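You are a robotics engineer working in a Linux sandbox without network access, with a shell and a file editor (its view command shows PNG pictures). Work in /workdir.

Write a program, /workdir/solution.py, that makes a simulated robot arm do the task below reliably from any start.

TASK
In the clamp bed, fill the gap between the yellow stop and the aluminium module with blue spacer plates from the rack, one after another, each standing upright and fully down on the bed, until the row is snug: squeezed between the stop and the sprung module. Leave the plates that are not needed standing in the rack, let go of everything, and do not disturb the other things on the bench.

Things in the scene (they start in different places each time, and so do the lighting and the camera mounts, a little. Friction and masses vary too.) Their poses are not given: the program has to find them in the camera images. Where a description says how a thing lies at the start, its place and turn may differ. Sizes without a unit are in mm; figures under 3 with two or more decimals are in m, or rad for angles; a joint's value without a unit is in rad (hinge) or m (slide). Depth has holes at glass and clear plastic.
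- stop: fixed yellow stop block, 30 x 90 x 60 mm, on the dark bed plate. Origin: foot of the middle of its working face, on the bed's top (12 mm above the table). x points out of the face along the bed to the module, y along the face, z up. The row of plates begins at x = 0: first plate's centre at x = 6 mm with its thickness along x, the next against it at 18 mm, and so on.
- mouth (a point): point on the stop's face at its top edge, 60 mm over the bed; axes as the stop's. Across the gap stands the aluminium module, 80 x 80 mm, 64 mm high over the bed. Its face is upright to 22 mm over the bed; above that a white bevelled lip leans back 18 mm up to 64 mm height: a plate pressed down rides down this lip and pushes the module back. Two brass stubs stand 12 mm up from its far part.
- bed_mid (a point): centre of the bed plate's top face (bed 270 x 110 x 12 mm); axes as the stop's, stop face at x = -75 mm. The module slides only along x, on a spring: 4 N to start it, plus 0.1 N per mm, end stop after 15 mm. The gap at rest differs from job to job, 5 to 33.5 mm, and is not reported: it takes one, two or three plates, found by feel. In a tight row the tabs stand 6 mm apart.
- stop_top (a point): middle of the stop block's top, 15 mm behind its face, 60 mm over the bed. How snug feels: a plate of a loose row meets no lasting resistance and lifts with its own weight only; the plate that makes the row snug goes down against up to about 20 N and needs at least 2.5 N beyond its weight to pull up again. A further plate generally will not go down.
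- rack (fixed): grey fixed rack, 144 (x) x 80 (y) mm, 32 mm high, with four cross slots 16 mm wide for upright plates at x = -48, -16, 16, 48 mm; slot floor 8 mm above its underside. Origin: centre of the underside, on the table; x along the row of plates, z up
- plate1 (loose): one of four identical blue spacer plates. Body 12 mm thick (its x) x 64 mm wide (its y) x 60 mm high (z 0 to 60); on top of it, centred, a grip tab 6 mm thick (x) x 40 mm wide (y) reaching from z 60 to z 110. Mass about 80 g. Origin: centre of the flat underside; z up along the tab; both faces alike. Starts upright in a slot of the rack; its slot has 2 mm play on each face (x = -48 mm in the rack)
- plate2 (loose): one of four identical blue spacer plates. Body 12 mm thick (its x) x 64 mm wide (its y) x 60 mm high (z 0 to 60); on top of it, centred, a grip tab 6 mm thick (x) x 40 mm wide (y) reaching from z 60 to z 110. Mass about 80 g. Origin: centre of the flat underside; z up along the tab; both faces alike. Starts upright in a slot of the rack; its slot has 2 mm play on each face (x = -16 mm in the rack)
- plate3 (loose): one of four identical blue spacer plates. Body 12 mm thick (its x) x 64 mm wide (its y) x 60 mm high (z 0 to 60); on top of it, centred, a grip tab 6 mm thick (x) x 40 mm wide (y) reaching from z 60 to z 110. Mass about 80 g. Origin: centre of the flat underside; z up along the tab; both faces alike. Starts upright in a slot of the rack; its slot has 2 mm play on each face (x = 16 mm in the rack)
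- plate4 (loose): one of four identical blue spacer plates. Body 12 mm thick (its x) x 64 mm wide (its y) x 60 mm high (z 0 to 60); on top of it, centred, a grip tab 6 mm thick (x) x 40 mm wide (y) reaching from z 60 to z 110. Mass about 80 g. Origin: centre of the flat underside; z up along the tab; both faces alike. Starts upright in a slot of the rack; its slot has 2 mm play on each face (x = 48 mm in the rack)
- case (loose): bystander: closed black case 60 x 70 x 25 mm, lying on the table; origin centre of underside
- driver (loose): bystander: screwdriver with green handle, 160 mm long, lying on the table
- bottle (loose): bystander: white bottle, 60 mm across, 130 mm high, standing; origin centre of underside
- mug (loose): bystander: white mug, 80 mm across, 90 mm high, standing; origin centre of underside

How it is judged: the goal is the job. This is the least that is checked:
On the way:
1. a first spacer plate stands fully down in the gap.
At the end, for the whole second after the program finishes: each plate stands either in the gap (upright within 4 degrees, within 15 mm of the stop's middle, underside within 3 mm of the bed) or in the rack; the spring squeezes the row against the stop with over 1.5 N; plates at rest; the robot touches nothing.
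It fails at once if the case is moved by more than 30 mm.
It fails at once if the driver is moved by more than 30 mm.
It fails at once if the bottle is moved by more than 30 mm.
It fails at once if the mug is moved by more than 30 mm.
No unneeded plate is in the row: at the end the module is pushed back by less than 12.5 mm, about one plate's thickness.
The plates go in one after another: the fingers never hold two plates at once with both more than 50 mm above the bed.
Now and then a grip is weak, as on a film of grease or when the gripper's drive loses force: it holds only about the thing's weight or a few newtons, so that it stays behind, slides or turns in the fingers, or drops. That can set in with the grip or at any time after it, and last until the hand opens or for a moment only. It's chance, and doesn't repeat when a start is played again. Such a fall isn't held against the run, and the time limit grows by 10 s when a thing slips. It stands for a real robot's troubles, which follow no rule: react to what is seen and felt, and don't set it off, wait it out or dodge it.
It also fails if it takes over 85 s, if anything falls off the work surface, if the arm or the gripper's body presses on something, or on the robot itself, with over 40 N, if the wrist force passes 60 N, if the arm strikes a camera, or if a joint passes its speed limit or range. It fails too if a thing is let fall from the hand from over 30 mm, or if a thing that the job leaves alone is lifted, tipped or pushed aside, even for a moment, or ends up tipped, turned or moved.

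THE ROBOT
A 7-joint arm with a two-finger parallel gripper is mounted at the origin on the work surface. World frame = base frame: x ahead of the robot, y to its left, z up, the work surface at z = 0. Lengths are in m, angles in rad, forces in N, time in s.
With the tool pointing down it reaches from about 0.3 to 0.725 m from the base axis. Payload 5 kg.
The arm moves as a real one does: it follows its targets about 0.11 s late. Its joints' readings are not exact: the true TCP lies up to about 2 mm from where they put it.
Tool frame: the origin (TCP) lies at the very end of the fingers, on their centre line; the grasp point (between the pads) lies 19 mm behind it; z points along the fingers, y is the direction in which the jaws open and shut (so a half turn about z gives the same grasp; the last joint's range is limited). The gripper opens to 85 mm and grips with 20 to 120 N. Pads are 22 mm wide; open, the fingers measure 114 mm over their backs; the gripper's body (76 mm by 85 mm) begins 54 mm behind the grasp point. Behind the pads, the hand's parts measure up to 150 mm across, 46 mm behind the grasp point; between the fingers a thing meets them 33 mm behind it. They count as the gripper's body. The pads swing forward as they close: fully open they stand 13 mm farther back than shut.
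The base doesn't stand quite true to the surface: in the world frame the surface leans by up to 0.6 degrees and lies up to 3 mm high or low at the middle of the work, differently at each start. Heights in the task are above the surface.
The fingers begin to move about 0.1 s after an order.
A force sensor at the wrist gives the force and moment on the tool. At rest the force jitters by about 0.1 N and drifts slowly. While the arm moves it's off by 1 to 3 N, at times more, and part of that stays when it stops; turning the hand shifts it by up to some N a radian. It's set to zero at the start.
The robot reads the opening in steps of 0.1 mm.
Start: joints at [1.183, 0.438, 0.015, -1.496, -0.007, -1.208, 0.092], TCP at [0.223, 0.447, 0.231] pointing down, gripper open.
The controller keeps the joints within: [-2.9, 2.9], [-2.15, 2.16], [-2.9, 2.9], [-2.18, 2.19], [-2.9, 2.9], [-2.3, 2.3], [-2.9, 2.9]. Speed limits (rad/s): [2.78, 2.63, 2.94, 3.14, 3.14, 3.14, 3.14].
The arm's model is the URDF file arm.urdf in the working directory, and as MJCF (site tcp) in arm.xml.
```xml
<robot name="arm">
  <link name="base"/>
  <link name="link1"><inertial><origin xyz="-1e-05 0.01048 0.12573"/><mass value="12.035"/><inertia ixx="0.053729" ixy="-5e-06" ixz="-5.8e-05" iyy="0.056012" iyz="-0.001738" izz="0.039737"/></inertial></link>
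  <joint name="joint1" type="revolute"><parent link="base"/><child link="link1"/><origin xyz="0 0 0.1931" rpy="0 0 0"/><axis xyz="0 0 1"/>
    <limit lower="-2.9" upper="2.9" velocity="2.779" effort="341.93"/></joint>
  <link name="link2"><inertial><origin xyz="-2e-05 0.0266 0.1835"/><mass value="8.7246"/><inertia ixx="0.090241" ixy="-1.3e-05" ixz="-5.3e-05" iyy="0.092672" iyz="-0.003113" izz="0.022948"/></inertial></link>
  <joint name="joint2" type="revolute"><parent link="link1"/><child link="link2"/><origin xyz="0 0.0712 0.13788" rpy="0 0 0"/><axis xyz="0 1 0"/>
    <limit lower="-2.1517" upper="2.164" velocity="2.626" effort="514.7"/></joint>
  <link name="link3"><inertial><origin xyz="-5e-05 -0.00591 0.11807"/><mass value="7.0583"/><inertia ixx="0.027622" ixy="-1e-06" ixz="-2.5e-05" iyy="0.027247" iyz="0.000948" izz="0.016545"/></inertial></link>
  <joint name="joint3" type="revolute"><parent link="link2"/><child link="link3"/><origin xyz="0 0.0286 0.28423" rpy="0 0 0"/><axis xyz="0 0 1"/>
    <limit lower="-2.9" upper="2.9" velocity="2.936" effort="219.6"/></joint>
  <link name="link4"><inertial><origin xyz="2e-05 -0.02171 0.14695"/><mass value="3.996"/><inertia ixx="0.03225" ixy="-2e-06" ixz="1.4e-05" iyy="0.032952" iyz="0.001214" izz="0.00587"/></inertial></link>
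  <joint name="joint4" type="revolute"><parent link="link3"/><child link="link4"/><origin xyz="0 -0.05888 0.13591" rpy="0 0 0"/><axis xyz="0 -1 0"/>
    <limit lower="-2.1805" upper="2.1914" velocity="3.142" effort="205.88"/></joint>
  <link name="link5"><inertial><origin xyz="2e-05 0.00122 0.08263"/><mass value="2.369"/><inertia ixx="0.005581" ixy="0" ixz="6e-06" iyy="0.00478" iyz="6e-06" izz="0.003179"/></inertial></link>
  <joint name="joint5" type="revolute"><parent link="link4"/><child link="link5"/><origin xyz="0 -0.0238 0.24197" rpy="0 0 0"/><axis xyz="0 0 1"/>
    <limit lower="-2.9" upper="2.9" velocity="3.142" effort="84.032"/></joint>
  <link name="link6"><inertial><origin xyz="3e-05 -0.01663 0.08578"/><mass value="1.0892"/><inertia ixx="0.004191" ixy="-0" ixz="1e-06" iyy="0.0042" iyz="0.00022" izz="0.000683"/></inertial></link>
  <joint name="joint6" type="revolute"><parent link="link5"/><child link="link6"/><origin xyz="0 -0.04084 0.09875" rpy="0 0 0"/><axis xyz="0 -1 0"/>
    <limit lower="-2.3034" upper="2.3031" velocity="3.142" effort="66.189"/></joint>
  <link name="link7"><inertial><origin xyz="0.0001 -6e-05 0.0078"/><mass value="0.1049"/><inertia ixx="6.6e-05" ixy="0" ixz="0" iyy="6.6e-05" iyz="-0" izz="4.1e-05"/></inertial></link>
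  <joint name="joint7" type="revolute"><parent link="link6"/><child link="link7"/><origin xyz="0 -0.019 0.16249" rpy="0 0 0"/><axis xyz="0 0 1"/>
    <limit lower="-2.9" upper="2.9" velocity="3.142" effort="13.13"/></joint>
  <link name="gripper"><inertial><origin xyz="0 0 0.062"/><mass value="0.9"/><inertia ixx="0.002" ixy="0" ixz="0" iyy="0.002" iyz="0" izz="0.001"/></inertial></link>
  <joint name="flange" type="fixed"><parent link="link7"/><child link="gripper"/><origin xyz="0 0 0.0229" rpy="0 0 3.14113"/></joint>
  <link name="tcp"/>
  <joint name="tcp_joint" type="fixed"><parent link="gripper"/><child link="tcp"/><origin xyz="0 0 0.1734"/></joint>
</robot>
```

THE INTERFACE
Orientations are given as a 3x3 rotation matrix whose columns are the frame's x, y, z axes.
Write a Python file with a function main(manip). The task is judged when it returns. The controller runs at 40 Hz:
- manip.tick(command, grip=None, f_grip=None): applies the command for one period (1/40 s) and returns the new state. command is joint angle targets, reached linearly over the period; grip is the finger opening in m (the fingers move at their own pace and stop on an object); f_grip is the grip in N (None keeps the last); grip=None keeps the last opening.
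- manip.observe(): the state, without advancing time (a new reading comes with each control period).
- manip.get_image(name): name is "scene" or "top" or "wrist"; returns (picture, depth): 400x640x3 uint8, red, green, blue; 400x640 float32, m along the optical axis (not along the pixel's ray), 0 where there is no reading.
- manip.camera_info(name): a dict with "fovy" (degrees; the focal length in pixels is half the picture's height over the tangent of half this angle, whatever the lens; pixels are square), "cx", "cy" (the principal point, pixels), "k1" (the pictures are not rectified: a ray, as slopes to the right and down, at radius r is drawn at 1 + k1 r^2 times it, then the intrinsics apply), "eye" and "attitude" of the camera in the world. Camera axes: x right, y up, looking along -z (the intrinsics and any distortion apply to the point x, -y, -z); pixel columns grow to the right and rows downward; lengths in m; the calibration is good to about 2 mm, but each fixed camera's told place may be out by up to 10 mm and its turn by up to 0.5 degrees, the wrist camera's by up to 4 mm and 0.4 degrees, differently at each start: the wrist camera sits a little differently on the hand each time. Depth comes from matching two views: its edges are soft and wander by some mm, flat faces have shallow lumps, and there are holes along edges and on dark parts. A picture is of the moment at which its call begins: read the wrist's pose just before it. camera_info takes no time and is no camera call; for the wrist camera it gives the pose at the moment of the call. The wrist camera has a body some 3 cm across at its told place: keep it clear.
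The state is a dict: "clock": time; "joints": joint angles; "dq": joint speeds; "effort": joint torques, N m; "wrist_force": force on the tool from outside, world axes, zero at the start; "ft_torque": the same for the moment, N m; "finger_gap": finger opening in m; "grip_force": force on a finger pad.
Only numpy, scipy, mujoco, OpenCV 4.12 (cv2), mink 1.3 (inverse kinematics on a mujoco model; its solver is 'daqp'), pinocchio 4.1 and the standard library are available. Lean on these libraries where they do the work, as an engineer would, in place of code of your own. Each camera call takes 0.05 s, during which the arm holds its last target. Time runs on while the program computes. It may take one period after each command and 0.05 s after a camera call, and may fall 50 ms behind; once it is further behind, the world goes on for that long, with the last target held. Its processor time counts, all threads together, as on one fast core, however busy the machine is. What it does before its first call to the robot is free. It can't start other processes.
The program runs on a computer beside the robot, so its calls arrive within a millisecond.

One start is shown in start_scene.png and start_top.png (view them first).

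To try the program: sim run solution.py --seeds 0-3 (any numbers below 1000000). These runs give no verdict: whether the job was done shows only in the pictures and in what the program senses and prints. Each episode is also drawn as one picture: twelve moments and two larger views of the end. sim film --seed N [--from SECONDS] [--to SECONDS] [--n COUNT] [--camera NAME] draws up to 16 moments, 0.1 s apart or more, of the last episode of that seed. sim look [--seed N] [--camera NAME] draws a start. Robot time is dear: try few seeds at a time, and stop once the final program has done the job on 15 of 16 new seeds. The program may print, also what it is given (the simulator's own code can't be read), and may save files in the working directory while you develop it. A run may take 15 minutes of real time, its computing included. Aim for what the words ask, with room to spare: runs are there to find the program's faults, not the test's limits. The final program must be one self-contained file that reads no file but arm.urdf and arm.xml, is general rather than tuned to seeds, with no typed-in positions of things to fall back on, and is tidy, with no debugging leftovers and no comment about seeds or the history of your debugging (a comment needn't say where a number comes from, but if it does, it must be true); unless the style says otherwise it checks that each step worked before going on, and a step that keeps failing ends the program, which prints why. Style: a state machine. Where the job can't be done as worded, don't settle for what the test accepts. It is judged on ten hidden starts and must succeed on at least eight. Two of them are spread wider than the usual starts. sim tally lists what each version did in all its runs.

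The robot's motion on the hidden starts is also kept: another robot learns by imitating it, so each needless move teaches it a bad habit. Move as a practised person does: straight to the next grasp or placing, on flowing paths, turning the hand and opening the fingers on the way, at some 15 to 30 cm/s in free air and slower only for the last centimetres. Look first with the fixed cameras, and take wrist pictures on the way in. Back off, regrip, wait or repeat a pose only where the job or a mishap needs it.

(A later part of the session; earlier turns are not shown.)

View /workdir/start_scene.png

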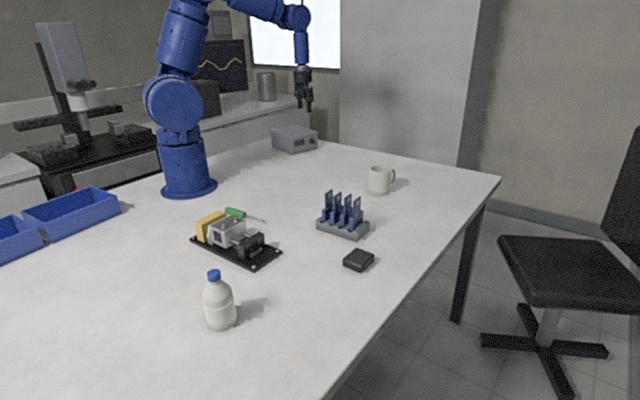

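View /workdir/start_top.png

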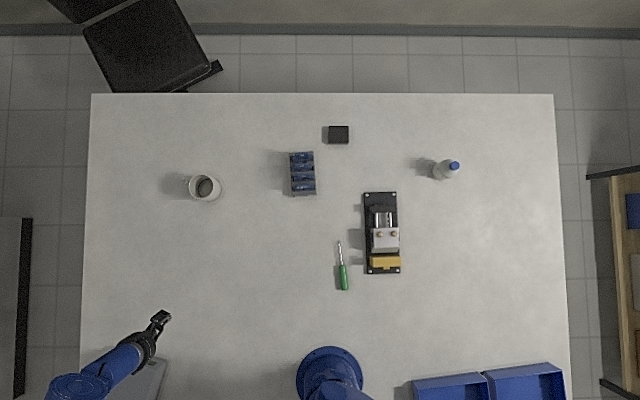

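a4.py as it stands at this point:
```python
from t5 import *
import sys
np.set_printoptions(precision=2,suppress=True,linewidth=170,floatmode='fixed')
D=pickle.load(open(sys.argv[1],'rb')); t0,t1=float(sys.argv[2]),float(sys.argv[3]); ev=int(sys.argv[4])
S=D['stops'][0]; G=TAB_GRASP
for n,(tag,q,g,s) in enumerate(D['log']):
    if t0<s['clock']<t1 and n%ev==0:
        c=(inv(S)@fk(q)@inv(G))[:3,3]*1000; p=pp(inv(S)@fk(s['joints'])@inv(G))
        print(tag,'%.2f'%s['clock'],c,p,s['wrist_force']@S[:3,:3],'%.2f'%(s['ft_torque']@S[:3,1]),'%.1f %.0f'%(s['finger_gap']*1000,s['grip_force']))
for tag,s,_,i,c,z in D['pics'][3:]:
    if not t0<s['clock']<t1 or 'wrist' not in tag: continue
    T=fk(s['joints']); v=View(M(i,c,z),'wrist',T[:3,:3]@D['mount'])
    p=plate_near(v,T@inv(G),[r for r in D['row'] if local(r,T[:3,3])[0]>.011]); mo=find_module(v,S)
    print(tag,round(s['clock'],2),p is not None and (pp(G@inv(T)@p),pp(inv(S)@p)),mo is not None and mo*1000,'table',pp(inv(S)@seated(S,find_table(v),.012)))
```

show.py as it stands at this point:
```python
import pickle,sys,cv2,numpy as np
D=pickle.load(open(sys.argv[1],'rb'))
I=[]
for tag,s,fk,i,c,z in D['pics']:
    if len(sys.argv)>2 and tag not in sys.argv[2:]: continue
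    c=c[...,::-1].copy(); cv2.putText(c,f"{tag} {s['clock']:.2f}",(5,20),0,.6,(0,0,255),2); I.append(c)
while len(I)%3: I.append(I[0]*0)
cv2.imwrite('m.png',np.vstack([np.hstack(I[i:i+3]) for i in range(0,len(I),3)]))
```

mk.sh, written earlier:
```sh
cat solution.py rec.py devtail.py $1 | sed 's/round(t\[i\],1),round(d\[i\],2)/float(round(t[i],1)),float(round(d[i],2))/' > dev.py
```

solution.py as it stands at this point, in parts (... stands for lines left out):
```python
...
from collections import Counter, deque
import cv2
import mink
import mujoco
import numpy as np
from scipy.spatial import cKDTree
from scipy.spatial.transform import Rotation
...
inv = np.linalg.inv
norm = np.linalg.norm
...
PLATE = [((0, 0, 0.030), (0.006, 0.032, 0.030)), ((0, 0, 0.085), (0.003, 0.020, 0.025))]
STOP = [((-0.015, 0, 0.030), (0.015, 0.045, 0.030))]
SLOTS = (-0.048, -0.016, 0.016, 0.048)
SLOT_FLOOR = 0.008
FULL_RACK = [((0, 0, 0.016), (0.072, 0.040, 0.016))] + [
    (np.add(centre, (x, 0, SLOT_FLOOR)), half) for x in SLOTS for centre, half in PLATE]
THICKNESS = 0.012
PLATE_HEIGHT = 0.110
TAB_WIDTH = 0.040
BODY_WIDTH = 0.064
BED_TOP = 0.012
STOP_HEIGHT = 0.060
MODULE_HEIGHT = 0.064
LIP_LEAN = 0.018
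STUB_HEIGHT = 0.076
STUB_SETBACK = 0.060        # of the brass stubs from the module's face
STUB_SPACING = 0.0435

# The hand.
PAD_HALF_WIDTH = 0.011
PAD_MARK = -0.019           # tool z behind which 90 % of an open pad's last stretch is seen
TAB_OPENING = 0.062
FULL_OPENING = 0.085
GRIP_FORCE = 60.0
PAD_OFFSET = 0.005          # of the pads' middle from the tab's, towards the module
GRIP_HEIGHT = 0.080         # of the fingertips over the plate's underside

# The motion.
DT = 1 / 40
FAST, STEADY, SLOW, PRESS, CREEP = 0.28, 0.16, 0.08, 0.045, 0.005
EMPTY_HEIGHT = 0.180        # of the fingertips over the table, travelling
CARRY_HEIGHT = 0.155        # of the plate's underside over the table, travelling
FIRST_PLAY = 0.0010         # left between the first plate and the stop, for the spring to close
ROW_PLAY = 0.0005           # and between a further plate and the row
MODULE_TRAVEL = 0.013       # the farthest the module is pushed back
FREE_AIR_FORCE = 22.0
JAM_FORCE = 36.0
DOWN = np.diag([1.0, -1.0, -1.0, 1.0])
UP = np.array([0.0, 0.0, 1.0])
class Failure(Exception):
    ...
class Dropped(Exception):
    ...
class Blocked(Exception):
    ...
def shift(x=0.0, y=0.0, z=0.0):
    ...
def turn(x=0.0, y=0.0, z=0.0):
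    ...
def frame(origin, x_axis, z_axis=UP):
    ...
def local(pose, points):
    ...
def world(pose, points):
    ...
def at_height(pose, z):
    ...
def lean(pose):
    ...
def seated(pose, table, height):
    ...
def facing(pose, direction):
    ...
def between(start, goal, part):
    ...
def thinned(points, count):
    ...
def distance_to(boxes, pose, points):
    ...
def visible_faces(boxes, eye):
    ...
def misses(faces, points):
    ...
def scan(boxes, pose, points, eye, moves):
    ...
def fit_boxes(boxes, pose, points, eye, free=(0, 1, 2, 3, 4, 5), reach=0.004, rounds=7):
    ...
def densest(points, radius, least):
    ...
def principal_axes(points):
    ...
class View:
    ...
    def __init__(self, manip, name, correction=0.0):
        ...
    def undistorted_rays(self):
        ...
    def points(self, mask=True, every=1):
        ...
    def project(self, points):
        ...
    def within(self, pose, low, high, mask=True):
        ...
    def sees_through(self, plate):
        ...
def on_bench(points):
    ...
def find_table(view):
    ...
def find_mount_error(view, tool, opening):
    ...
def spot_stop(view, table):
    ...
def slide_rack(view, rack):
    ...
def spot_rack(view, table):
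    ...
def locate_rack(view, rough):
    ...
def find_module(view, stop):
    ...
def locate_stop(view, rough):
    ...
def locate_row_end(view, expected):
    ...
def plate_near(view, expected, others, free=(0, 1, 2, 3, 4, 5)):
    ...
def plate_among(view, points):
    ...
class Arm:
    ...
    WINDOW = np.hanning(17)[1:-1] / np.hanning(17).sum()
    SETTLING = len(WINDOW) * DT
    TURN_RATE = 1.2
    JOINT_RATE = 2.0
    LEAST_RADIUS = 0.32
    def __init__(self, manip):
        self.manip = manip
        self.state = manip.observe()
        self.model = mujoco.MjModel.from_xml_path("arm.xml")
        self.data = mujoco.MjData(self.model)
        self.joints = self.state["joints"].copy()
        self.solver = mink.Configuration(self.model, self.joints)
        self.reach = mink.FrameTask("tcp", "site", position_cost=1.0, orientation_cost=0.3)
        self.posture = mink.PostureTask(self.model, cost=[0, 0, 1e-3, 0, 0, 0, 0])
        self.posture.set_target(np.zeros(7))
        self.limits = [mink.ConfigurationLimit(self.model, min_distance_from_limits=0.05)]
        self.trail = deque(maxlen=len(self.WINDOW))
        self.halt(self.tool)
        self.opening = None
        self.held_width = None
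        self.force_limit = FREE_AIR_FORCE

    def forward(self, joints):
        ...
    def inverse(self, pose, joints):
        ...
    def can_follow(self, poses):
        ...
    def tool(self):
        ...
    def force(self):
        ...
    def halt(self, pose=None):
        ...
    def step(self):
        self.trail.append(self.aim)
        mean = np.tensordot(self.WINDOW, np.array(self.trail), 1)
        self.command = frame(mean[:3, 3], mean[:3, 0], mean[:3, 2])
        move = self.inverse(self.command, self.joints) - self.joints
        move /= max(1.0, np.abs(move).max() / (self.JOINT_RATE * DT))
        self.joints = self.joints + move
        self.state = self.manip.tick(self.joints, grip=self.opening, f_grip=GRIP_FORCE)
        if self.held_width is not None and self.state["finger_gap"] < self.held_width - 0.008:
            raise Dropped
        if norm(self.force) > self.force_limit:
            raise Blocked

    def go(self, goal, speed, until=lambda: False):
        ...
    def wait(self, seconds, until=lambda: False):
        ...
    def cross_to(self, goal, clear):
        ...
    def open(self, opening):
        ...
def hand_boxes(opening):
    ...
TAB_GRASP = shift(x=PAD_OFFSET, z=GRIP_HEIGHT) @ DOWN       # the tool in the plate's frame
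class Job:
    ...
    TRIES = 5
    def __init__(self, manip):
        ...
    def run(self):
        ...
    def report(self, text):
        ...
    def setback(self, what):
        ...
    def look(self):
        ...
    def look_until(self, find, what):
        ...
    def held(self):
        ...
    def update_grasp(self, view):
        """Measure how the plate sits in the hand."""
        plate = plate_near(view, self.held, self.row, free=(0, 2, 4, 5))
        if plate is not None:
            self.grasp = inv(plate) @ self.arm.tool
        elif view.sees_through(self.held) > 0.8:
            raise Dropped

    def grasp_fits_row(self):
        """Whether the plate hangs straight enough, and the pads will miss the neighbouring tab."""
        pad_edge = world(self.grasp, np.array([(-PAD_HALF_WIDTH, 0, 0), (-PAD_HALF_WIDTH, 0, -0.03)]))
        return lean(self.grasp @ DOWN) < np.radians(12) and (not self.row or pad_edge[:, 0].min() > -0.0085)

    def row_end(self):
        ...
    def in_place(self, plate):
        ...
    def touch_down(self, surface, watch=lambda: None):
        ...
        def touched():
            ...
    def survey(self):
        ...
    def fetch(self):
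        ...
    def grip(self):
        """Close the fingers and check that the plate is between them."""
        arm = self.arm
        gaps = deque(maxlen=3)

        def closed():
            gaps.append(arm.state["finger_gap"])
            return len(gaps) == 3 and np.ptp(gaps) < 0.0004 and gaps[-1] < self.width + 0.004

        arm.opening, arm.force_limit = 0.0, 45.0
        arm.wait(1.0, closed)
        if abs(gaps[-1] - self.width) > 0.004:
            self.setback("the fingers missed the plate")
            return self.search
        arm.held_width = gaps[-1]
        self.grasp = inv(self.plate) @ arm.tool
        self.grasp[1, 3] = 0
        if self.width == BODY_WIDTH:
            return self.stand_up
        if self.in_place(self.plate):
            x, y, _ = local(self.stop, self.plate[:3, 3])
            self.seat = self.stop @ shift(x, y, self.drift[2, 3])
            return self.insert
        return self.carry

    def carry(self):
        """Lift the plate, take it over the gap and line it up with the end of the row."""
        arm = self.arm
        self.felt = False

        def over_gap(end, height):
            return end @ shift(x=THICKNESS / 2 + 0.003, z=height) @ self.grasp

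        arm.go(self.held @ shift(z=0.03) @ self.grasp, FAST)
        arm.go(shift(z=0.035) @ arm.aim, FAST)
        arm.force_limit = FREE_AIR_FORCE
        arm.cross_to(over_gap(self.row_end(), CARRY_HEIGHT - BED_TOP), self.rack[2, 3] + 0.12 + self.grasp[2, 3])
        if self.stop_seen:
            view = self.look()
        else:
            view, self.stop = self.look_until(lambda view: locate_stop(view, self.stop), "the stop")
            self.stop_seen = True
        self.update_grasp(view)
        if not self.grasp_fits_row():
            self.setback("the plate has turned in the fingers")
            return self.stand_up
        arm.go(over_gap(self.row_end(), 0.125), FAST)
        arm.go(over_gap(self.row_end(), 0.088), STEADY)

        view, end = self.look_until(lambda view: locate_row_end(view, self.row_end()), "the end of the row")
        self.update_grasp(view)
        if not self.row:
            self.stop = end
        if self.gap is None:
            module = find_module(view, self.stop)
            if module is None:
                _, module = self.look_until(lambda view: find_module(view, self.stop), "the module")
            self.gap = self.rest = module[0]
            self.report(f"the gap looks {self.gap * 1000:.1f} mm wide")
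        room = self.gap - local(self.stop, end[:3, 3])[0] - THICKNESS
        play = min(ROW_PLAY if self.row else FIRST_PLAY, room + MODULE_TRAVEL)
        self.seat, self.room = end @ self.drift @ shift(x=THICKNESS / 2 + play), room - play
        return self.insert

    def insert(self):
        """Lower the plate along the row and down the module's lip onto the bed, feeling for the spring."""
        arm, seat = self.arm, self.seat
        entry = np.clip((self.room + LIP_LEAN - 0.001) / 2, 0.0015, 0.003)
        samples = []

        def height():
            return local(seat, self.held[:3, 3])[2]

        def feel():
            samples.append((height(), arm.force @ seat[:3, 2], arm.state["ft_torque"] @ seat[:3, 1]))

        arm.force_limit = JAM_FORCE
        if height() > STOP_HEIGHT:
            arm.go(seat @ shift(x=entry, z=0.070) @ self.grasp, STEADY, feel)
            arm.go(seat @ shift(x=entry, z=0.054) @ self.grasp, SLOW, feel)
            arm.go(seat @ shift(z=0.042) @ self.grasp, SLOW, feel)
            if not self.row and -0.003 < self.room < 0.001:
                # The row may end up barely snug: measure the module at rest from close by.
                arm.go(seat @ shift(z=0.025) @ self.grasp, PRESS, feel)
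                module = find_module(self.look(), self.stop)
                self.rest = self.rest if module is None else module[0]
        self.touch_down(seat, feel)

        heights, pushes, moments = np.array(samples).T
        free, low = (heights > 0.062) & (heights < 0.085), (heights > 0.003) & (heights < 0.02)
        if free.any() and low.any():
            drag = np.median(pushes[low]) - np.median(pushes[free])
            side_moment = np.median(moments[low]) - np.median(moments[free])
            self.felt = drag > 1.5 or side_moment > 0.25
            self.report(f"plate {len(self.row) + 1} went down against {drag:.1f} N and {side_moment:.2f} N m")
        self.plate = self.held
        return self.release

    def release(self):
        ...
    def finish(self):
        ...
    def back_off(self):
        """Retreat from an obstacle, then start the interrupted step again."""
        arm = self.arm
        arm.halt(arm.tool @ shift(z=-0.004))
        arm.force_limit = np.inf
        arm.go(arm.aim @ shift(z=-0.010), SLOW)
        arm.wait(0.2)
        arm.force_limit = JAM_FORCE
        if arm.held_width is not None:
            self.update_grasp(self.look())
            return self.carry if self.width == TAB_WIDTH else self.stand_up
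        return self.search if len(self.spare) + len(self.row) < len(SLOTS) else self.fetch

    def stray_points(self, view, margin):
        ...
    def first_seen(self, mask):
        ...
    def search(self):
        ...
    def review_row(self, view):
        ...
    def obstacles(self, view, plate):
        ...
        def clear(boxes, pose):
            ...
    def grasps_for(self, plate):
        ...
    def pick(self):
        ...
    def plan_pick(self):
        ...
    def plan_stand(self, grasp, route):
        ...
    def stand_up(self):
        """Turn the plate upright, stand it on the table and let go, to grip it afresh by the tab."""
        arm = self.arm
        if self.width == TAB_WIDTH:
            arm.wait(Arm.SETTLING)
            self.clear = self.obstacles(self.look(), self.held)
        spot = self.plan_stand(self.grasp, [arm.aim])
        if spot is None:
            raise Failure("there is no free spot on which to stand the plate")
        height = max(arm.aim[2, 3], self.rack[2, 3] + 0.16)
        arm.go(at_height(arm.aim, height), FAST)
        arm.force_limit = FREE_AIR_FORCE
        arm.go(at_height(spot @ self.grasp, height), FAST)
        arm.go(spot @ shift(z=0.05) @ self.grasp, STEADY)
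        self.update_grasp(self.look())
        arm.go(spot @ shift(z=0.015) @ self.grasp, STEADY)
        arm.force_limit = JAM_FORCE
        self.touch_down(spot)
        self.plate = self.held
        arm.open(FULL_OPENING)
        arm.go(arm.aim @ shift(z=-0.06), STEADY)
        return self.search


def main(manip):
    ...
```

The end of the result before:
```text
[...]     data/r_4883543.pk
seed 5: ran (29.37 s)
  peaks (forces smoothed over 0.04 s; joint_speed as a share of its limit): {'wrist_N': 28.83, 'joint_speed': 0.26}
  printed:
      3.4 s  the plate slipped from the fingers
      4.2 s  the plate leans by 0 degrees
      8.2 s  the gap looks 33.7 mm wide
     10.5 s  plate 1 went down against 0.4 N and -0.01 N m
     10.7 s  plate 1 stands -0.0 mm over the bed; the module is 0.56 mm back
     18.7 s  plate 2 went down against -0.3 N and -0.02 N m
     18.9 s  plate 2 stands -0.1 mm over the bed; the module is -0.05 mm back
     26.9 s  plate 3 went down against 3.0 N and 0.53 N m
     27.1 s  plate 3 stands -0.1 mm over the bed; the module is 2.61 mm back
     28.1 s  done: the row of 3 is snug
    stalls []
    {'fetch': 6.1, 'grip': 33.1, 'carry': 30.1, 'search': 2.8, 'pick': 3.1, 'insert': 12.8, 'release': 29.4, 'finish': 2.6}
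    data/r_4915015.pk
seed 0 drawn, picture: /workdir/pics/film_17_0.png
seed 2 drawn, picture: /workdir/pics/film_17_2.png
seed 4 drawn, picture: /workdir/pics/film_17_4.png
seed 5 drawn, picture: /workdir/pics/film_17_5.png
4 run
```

```bash
cd /workdir; python a4.py data/r_4883543.pk 3.3 5.2 2 | cut -c1-170; echo;  python a4.py data/r_4883543.pk 17.0 20.2 4; python a4.py data/r_4883543.pk 8.5 11.6 40; python a4.py data/r_4915015.pk 2.7 3.6 2; grep -c "^def \|^    def " solution.py
```

View /workdir/pics/film_17_4.png

```text
fetch 3.33 [ 129.45 -466.01    2.90] [ 130.30 -467.73   18.77    2.04   -0.20    0.13] [1.61 0.73 1.05] -0.00 61.9 0
fetch 3.38 [ 129.44 -466.00   -0.66] [ 130.20 -467.70   12.46    2.06   -0.18    0.13] [1.09 2.17 0.30] -0.01 61.9 0
fetch 3.42 [ 129.44 -466.00   -2.82] [ 130.00 -467.65    6.88    2.09   -0.13    0.14] [ 2.59  0.80 -0.82] -0.02 61.9 0
fetch 3.48 [ 129.44 -466.00   -3.89] [ 129.52 -467.61    2.32    2.10   -0.03    0.14] [ 0.71  1.07 -0.84] -0.01 61.9 0
fetch 3.52 [ 129.44 -466.00   -4.26] [ 129.05 -467.47   -0.93    2.13    0.06    0.15] [-0.44  0.95 -0.33] -0.00 61.9 0
grip 3.58 [ 129.44 -466.00   -4.31] [ 128.86 -467.20   -2.82    2.16    0.11    0.16] [0.57 1.21 0.04] -0.01 61.9 0
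grip 3.62 [ 129.44 -466.00   -4.31] [ 129.04 -466.89   -3.55    2.20    0.10    0.16] [ 0.15  1.40 -0.30] -0.02 61.9 0
grip 3.67 [ 129.44 -466.00   -4.31] [ 129.42 -466.65   -3.59    2.23    0.06    0.15] [ 0.29  1.26 -0.27] -0.03 59.6 0
grip 3.73 [ 129.44 -466.00   -4.31] [ 129.62 -466.45   -3.59    2.26    0.04    0.15] [0.52 1.11 0.37] -0.02 52.5 0
grip 3.77 [ 129.44 -466.00   -4.31] [ 129.73 -466.50   -3.57    2.29    0.02    0.13] [0.12 1.36 0.16] -0.01 45.1 0
grip 3.83 [ 129.44 -466.00   -4.31] [ 129.95 -466.72   -3.44    2.33    0.01    0.09] [-0.01  4.10 12.88] 0.18 38.7 59
grip 3.88 [ 129.44 -466.00   -4.31] [ 129.91 -466.71   -3.44    2.34    0.01    0.08] [-0.80  4.10 15.08] 0.19 38.7 59
carry 3.92 [ 129.44 -466.00   -4.10] [ 129.91 -466.73   -3.44    2.34    0.01    0.08] [-0.49  3.98 15.22] 0.17 38.7 59
carry 3.98 [ 129.46 -466.04   -2.67] [ 129.92 -466.70   -3.45    2.35    0.01    0.08] [-0.47  3.81 14.93] 0.18 38.7 59
carry 4.03 [ 129.53 -466.14    1.39] [ 129.83 -466.71   -3.51    2.35    0.02    0.08] [ 0.29  1.22 -0.47] -0.04 38.6 61
carry 4.08 [ 129.62 -466.30    8.97] [ 129.83 -466.71   -3.52    2.35    0.02    0.08] [ 0.38  1.24 -0.73] -0.03 39.5 20
carry 4.12 [ 129.70 -466.50   19.95] [ 127.06 -466.60   -2.62    2.35    0.36    0.11] [ 1.64  0.69 -2.95] -0.07 39.9 4
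carry 4.17 [ 129.74 -466.69   33.21] [ 122.31 -466.42    1.76    2.35    0.96    0.16] [-0.13 -1.69 -1.91] 0.05 40.0 2
carry 4.22 [ 129.69 -466.84   47.25] [ 120.79 -466.51   10.62    2.35    1.18    0.16] [ 0.71  1.38 -2.19] -0.00 40.0 1
carry 4.28 [ 129.59 -466.94   61.11] [ 121.59 -467.04   23.28    2.38    1.12    0.10] [ 0.33  1.57 -3.55] -0.00 39.9 1
carry 4.33 [ 129.42 -466.88   74.62] [ 123.38 -467.23   38.06    2.41    0.89    0.06] [ 0.34  0.22 -2.30] -0.03 35.3 0
carry 4.38 [ 129.06 -466.13   87.64] [ 125.20 -467.01   53.38    2.46    0.64    0.04] [ 0.14  0.80 -0.54] -0.03 27.3 0
search 4.42 [ 128.46 -464.36   99.02] [ 126.41 -466.60   68.17    2.53    0.43    0.04] [1.24 0.09 0.59] -0.04 19.2 0
search 4.47 [ 127.88 -462.49  106.65] [ 127.06 -466.19   81.76    2.51    0.28    0.04] [-0.52  1.27 -0.44] -0.02 11.2 0
search 4.53 [ 127.62 -461.54  109.89] [ 127.65 -465.58   93.33    2.38    0.10    0.02] [0.26 1.44 0.72] -0.01 17.1 0
search 4.58 [ 127.84 -461.96  109.68] [ 128.43 -464.59  101.81    2.28   -0.10    0.01] [-0.09  2.49  0.82] -0.01 24.5 0
search 4.62 [ 128.44 -463.40  108.02] [ 128.99 -463.43  106.50    2.05   -0.24   -0.01] [0.47 1.25 1.34] -0.01 32.0 0
search 4.67 [ 129.10 -464.88  106.80] [ 129.28 -462.60  107.58    1.61   -0.28   -0.01] [1.26 1.48 0.58] -0.05 39.5 0
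search 4.72 [ 129.52 -465.54  106.71] [ 129.24 -462.38  107.54    0.86   -0.28    0.00] [0.75 0.58 0.20] -0.01 47.0 0
search 4.78 [ 129.67 -465.51  107.07] [ 129.04 -461.61  107.46   -0.16   -0.28    0.15] [0.76 1.00 0.66] -0.01 54.4 0
search 4.83 [ 129.72 -465.47  107.10] [ 128.57 -461.74  107.46   -1.23   -0.28    0.26] [0.81 1.27 1.26] -0.01 61.1 0
search 4.88 [ 129.73 -465.46  107.10] [ 128.04 -462.90  107.60   -2.06   -0.27    0.25] [0.45 2.02 0.87] 0.00 61.9 0
search 4.92 [ 129.73 -465.46  107.10] [ 128.26 -463.99  107.73   -2.55   -0.35    0.22] [0.02 1.17 0.24] 0.01 61.9 0
search 4.97 [ 129.73 -465.46  107.10] [ 129.10 -464.30  107.76   -2.77   -0.47    0.21] [ 0.06  1.03 -0.09] -0.01 61.9 0
search 5.03 [ 129.73 -465.46  107.10] [ 129.50 -464.30  107.75   -2.88   -0.52    0.21] [ 0.03  1.56 -0.29] 0.00 61.9 0
search 5.08 [ 129.73 -465.46  107.10] [ 129.76 -464.57  107.76   -2.97   -0.56    0.21] [-0.18  1.82 -0.22] 0.01 61.9 0
pick 5.17 [ 129.73 -465.46  107.07] [ 130.01 -465.81  107.75   -3.18   -0.61    0.21] [ 0.01  1.47 -0.22] -0.00 61.9 0
search:wrist 5.1 False False table [ 0.00 -0.00  1.51  0.00  0.09  0.16]

carry 17.02 [ 24.90 -11.64 138.76] [ 33.06 -35.80 143.40   0.08  -0.12   0.17] [ 2.19  1.24 -0.08] 0.02 39.6 13
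carry 17.12 [ 18.68  -1.31 126.04] [ 28.59 -16.51 141.76   0.11   0.24   0.12] [-1.10 -0.05  0.82] -0.03 39.6 13
insert 17.27 [ 16.25   0.14 108.88] [ 19.68   0.16 121.87   0.08   2.51   0.14] [ 0.74  0.64 -0.61] -0.06 39.6 13
insert 17.38 [16.13  0.14 92.16] [ 13.13   1.74 108.80   0.11   3.82  -0.11] [-0.44  0.55  0.98] 0.04 39.6 13
insert 17.48 [16.35  0.14 76.79] [15.12  3.83 94.57 -0.20  3.88  0.28] [ 1.33  1.11 -0.93] -0.08 39.6 13
insert 17.57 [16.49  0.14 65.24] [16.55 -0.31 79.48 -0.85  3.90  0.07] [ 0.92  1.50 -0.38] -0.09 39.6 13
insert 17.68 [16.16  0.14 56.74] [16.89 -1.17 67.26 -1.17  3.89  0.01] [ 1.60  1.35 -0.47] -0.08 39.6 13
insert 17.77 [15.03  0.15 48.93] [16.37  0.13 57.88 -1.16  3.86  0.09] [ 1.55  1.31 -0.37] -0.08 39.6 13
insert 17.88 [13.90  0.17 42.24] [15.06  0.72 49.79 -1.12  3.84  0.12] [-0.50  0.89 -1.05] -0.06 39.6 13
insert 17.98 [13.54  0.17 37.08] [13.63  0.33 42.87 -1.12  3.85  0.06] [ 0.25  0.95 -0.90] -0.06 39.6 13
insert 18.07 [13.53  0.17 32.51] [13.30  0.29 37.56 -1.12  3.83  0.06] [ 0.51  0.49 -0.33] -0.07 39.6 13
insert 18.18 [13.53  0.17 27.96] [13.55  0.59 32.96 -1.12  3.80  0.09] [ 0.75  0.34 -0.03] -0.03 39.6 13
insert 18.27 [13.53  0.17 23.41] [13.66  0.63 28.35 -1.13  3.79  0.09] [0.09 1.16 0.63] -0.05 39.6 14
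insert 18.38 [13.53  0.17 18.86] [13.73  0.59 23.84 -1.13  3.78  0.09] [0.22 0.80 5.68] 0.09 38.8 61
insert 18.48 [13.53  0.17 14.31] [13.77  0.58 19.36 -1.13  3.78  0.09] [-0.91  1.43  6.87] 0.14 38.8 61
insert 18.57 [13.53  0.17  9.77] [13.75  0.51 14.73 -1.13  3.78  0.09] [-0.98  0.39  3.08] 0.03 38.8 61
insert 18.68 [13.53  0.17  5.65] [13.63  0.29  9.97 -1.14  3.80  0.06] [-0.72  1.18  3.55] -0.03 38.8 61
insert 18.77 [13.53  0.17  3.12] [13.51  0.09  5.69 -1.14  3.81  0.03] [0.47 1.07 3.46] -0.13 38.8 61
insert 18.88 [13.53  0.17  2.20] [13.42 -0.13  2.92 -1.15  3.83  0.00] [0.75 0.65 4.10] -0.21 38.8 61
insert 18.98 [13.53  0.17  1.70] [13.45 -0.14  2.01 -1.15  3.82  0.00] [0.46 0.31 3.98] -0.15 38.8 61
insert 19.07 [13.53  0.17  1.21] [13.55 -0.08  1.83 -1.16  3.81  0.02] [ 0.16 -0.15  3.77] -0.07 38.8 61
insert 19.18 [13.53  0.17  0.71] [13.63  0.00  1.64 -1.16  3.79  0.04] [-0.05 -0.14  3.40] -0.00 38.8 61
insert 19.27 [13.53  0.17  0.21] [13.71  0.09  1.34 -1.16  3.77  0.06] [-0.47  0.28  3.20] 0.07 38.8 61
insert 19.38 [13.53  0.17 -0.28] [13.73  0.10  0.44 -1.16  3.78  0.05] [-0.63  1.03  3.62] 0.09 38.8 61
insert 19.48 [13.53  0.17 -0.78] [13.66  0.00 -0.37 -1.17  3.79  0.03] [-0.29  1.20  3.35] 0.03 38.8 61
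insert 19.57 [13.53  0.17 -1.27] [13.66 -0.06 -0.85 -1.17  3.79  0.02] [-0.40  1.35  3.62] 0.02 38.8 61
insert 19.68 [13.53  0.17 -1.77] [13.65 -0.06 -1.22 -1.17  3.79  0.02] [-0.17  1.19  3.72] 0.03 38.8 61
insert 19.77 [13.53  0.17 -2.27] [13.67 -0.07 -1.65 -1.15  3.79  0.03] [-0.62  1.01  3.49] 0.05 38.8 61
release 19.88 [13.53  0.17 -2.39] [13.66 -0.08 -2.13 -1.14  3.79  0.02] [-0.45  1.25  3.57] 0.05 38.8 61
release 19.98 [13.53  0.17 -2.39] [13.51 -0.25 -2.52 -1.14  3.81  0.00] [-0.26  1.14  0.24] -0.04 48.4 0
finish 20.12 [13.53  0.17 -2.03] [13.48 -0.29 -2.58 -1.15  3.81 -0.00] [-0.12  1.21  0.09] -0.05 61.9 0
carry:wrist 17.18 (array([ 6.42,  0.34,  0.39,  0.57, -3.82,  0.07]), array([ 31.77,  -6.96, 137.60,   0.76,  -2.93,   0.35])) [21.18 -4.87] table [ 0.00  0.00  0.09 -0.00  0.01 -0.02]
release:wrist 20.0 (array([ 5.16, -0.34,  4.43,  0.55, -3.72,  0.01]), array([18.93, -0.73,  1.53, -0.60,  0.09,  0.04])) [25.35 -4.45] table [ 0.00 -0.00  0.33  0.00  0.02  0.02]
insert 9.32 [ 4.97  0.09 89.67] [  2.74   3.03 104.77  -1.63   1.47  -0.01] [0.12 2.16 1.05] -0.02 38.6 61
insert 10.32 [ 3.21  0.09 19.16] [ 3.30  0.32 23.80 -1.25  1.46 -0.04] [ 0.80  0.73 -1.01] -0.24 38.6 61
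release 11.32 [3.21 0.09 0.64] [ 3.53  0.17  1.35 -1.27  1.43 -0.03] [-1.00  0.59 -0.98] 0.03 41.1 0
carry:wrist 8.78 (array([ 3.66,  0.55, -0.93,  1.52, -1.39,  0.46]), array([ 30.71, -80.57, 133.56,  -0.81,  -1.83,   0.53])) [20.47 -5.02] table [-0.00  0.00 -0.00  0.00  0.00 -0.00]
carry:wrist 9.1 (array([ 3.82, -0.23, -0.94,  1.26, -1.48,  0.23]), array([ 15.37, -13.02, 129.52,  -0.97,  -1.65,   0.38])) [21.17 -4.92] table [ 0.00 -0.00 -0.07  0.00 -0.02 -0.02]
release:wrist 11.4 (array([ 4.24,  0.99, -0.16,  1.43, -1.47,  0.22]), array([ 7.53,  0.75,  0.69,  0.16, -0.01,  0.18])) [21.78 -4.43] table [-0.00 -0.00  0.25 -0.00 -0.00  0.00]
grip 2.73 [ 28.66 485.90  -3.93] [ 30.62 483.07  -3.21 -10.69  -0.21  -0.20] [ 0.79 -0.51 -0.13] -0.05 52.5 0
grip 2.77 [ 28.66 485.90  -3.93] [ 30.46 483.11  -3.38 -10.70  -0.20  -0.20] [ 1.22 -1.05 -0.04] -0.06 45.1 0
grip 2.83 [ 28.66 485.90  -3.93] [ 30.22 483.49  -3.41 -10.67  -0.18  -0.18] [ 1.10 -6.40 18.16] 0.18 38.7 58
grip 2.88 [ 28.66 485.90  -3.93] [ 30.32 483.48  -3.47 -10.62  -0.21  -0.21] [-0.80 -5.47 26.51] 0.37 38.7 60
carry 2.92 [ 28.67 485.88  -3.72] [ 30.37 483.51  -3.47 -10.60  -0.22  -0.22] [-0.81 -6.70 29.31] 0.45 38.7 60
carry 2.98 [ 28.74 485.78  -2.31] [ 30.39 483.50  -3.47 -10.60  -0.23  -0.23] [-0.68 -6.02 28.64] 0.43 38.7 60
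carry 3.02 [ 28.95 485.48   1.70] [ 30.12 483.78  -3.70 -10.59  -0.20  -0.21] [ 1.64 -0.63  0.31] -0.10 38.6 61
carry 3.08 [ 29.27 485.02   9.20] [ 29.77 484.30  -3.87 -10.58  -0.16  -0.19] [ 0.75 -0.16 -0.96] -0.06 39.5 20
carry 3.12 [ 29.63 484.49  20.08] [ 27.88 483.97  -3.47 -10.57   0.05  -0.31] [ 1.76 -0.78 -1.55] -0.12 39.9 6
carry 3.17 [ 29.91 484.07  33.26] [ 24.12 481.98   0.50 -10.54   0.45  -0.71] [ 1.19 -1.79 -1.19] -0.05 39.9 6
carry 3.23 [ 30.05 483.85  47.30] [ 22.87 481.67   9.25 -10.50   0.58  -0.87] [ 1.16 -0.91 -0.21] -0.07 39.9 4
carry 3.27 [ 30.04 483.84  61.23] [ 23.23 482.46  21.97 -10.46   0.52  -0.85] [-0.89 -0.02  1.30] -0.04 39.9 1
carry 3.33 [ 29.96 483.79  74.89] [ 24.26 483.77  36.94 -10.41   0.37  -0.73] [-0.75 -0.96  2.17] -0.05 34.1 0
search 3.38 [ 29.84 483.11  87.93] [ 25.29 485.11  52.53 -10.37   0.21  -0.57] [0.85 0.76 1.00] -0.06 26.1 0
search 3.42 [ 29.72 481.88  98.21] [ 26.08 485.96  67.53 -10.32   0.09  -0.43] [-1.49 -1.51  0.09] -0.05 18.1 0
search 3.48 [ 29.63 480.83 104.16] [ 26.83 486.36  81.00 -10.31  -0.02  -0.29] [-1.41 -0.17  0.73] -0.07 16.5 0
search 3.52 [ 29.61 480.56 106.21] [ 27.70 486.43  91.77 -10.36  -0.14  -0.13] [0.69 0.09 0.69] -0.03 23.6 0
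search 3.58 [ 29.64 481.19 106.09] [ 28.46 486.05  98.87 -10.41  -0.23  -0.03] [ 1.59 -0.62  1.42] -0.06 31.0 0
80
```

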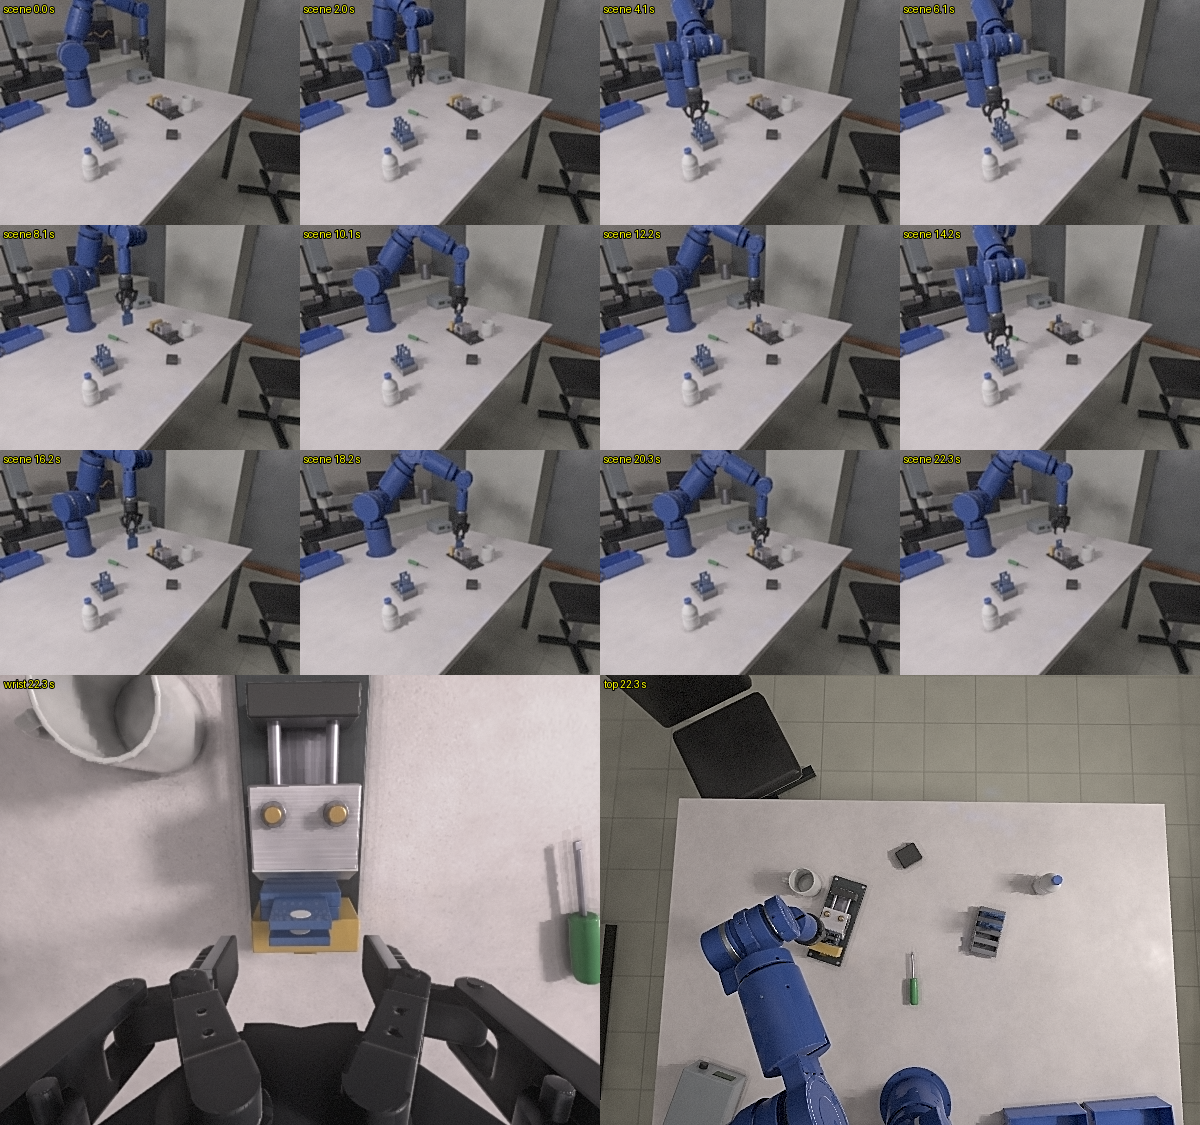

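```bash
cd /workdir; python - <<'E'
s=open('solution.py').read()
def R(a,b,n=1):
    global s
    assert s.count(a)>=1,a
    s=s.replace(a,b)
R('GRIP_FORCE = 60.0\n','''CLOSING_FORCE = 25.0        # light, as the pads swing forward and push the plate down as they squeeze
GRIP_FORCE = 70.0
''')
R('f_grip=GRIP_FORCE)','f_grip=self.squeeze)')
R('''        self.opening = None
''','''        self.opening = None
        self.squeeze = CLOSING_FORCE
''')
R("arm.opening, arm.force_limit = 0.0, 45.0","arm.opening, arm.squeeze, arm.force_limit = 0.0, CLOSING_FORCE, JAM_FORCE")
R('''        arm.go(self.held @ shift(z=0.03) @ self.grasp, FAST)
        arm.go(shift(z=0.035) @ arm.aim, FAST)
        arm.force_limit = FREE_AIR_FORCE
''','''        arm.go(self.held @ shift(z=0.026) @ self.grasp, STEADY)
        arm.squeeze = GRIP_FORCE
        arm.go(shift(z=0.035) @ arm.aim, FAST)
        arm.force_limit = FREE_AIR_FORCE
''')
R('''        arm.go(at_height(arm.aim, height), FAST)
        arm.force_limit''','''        arm.go(shift(z=0.026) @ arm.aim, STEADY)
        arm.squeeze = GRIP_FORCE
        arm.go(at_height(arm.aim, max(height, arm.aim[2, 3])), FAST)
        arm.force_limit''')
R('''        arm.force_limit = JAM_FORCE
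        if height() > STOP_HEIGHT:''','''        arm.squeeze, arm.force_limit = GRIP_FORCE, JAM_FORCE
        if height() > STOP_HEIGHT:''')
a=s.index('            if not self.row and -0.003'); b=s.index('        heights, pushes')
s=s[:a]+'''            arm.go(seat @ shift(z=0.023) @ self.grasp, PRESS, feel)
            view = self.look()
            self.update_slide(view)
            if not self.row and self.room > -0.003:
                # The first plate is short of the lip yet, which gives a close view of the module at rest.
                module = find_module(view, self.stop)
                self.rest = self.rest if module is None else module[0]
        if not self.touch_down(seat, feel):
            self.report("the bed was not felt")
            self.update_slide(self.look())
            self.touch_down(seat, feel)

'''+s[b:]
R('''    def grasp_fits_row''','''    def update_slide(self, view):
        """Measure only how far the plate has slid along the fingers, as it may be bent aside by now."""
        plate = plate_near(view, self.held, self.row, free=(0, 2, 4, 5))
        if plate is not None:
            self.grasp = shift(z=-local(self.held, plate[:3, 3])[2]) @ self.grasp

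    def grasp_fits_row''')
open('solution.py','w').write(s)
E
cat > hook.py <<'E'

def HOOK(job,m):
    # test harness: lets the plate go once, part of the way to the gap
    import os
    rng=np.random.default_rng(int(abs(m.camera_info("top")["eye"][0])*1e7)+SALT)
    frac=rng.uniform(LO,HI); st=dict(n=0,done=False); tick=m.tick
    def t(q,grip=None,f_grip=None):
        if m.tag=='carry' and not st['done'] and len(job.row)==ROW:
            p=job.arm.tool[:2,3]; a=job.plate[:2,3]; b=job.stop[:2,3]
            if norm(p-a)/norm(b-a)>frac: st['done']=True; st['n']=5; print('inject at',round(frac,2),job.arm.state['clock'])
        if st['n']>0: st['n']-=1; grip=.043
        return tick(q,grip=grip,f_grip=f_grip)
    m.tick=t
E
(cat hook.py; echo "SALT=0;LO=.25;HI=.55;ROW=0") > h.py; sh mk.sh h.py; sim run dev.py --seeds 1,3
```

```text
seed 1: ran (7.27 s)
  peaks (forces smoothed over 0.04 s; joint_speed as a share of its limit): {'wrist_N': 17.05, 'joint_speed': 0.23}
  printed:
    inject at 0.3 3.975
      4.3 s  the plate slipped from the fingers
      5.9 s  the plate leans by 178 degrees
    stopped: the lost plate lies where the hand cannot get at it
    stalls []
    {'fetch': 3.9, 'grip': 7.4, 'carry': 18.2, 'search': 3.3}
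    data/r_4894124.pk
seed 3: ran (7.52 s)
  peaks (forces smoothed over 0.04 s; joint_speed as a share of its limit): {'wrist_N': 22.46, 'joint_speed': 0.23}
  printed:
    inject at 0.4 4.225
      4.5 s  the plate slipped from the fingers
      6.2 s  the plate leans by 178 degrees
    stopped: the lost plate lies where the hand cannot get at it
    stalls []
    {'fetch': 4.2, 'grip': 9.0, 'carry': 25.8, 'search': 3.1}
    data/r_4944903.pk
seed 1 drawn, picture: /workdir/pics/film_19_1.png
seed 3 drawn, picture: /workdir/pics/film_19_3.png
2 run
```

```bash
cd /workdir; python show.py data/r_4894124.pk search:wrist; cp m.png m2.png; python show.py data/r_4944903.pk search:wrist; python -c "
import cv2,numpy as np
cv2.imwrite('m.png',np.vstack([cv2.imread('m2.png'),cv2.imread('m.png')]))"
```

View /workdir/m.png

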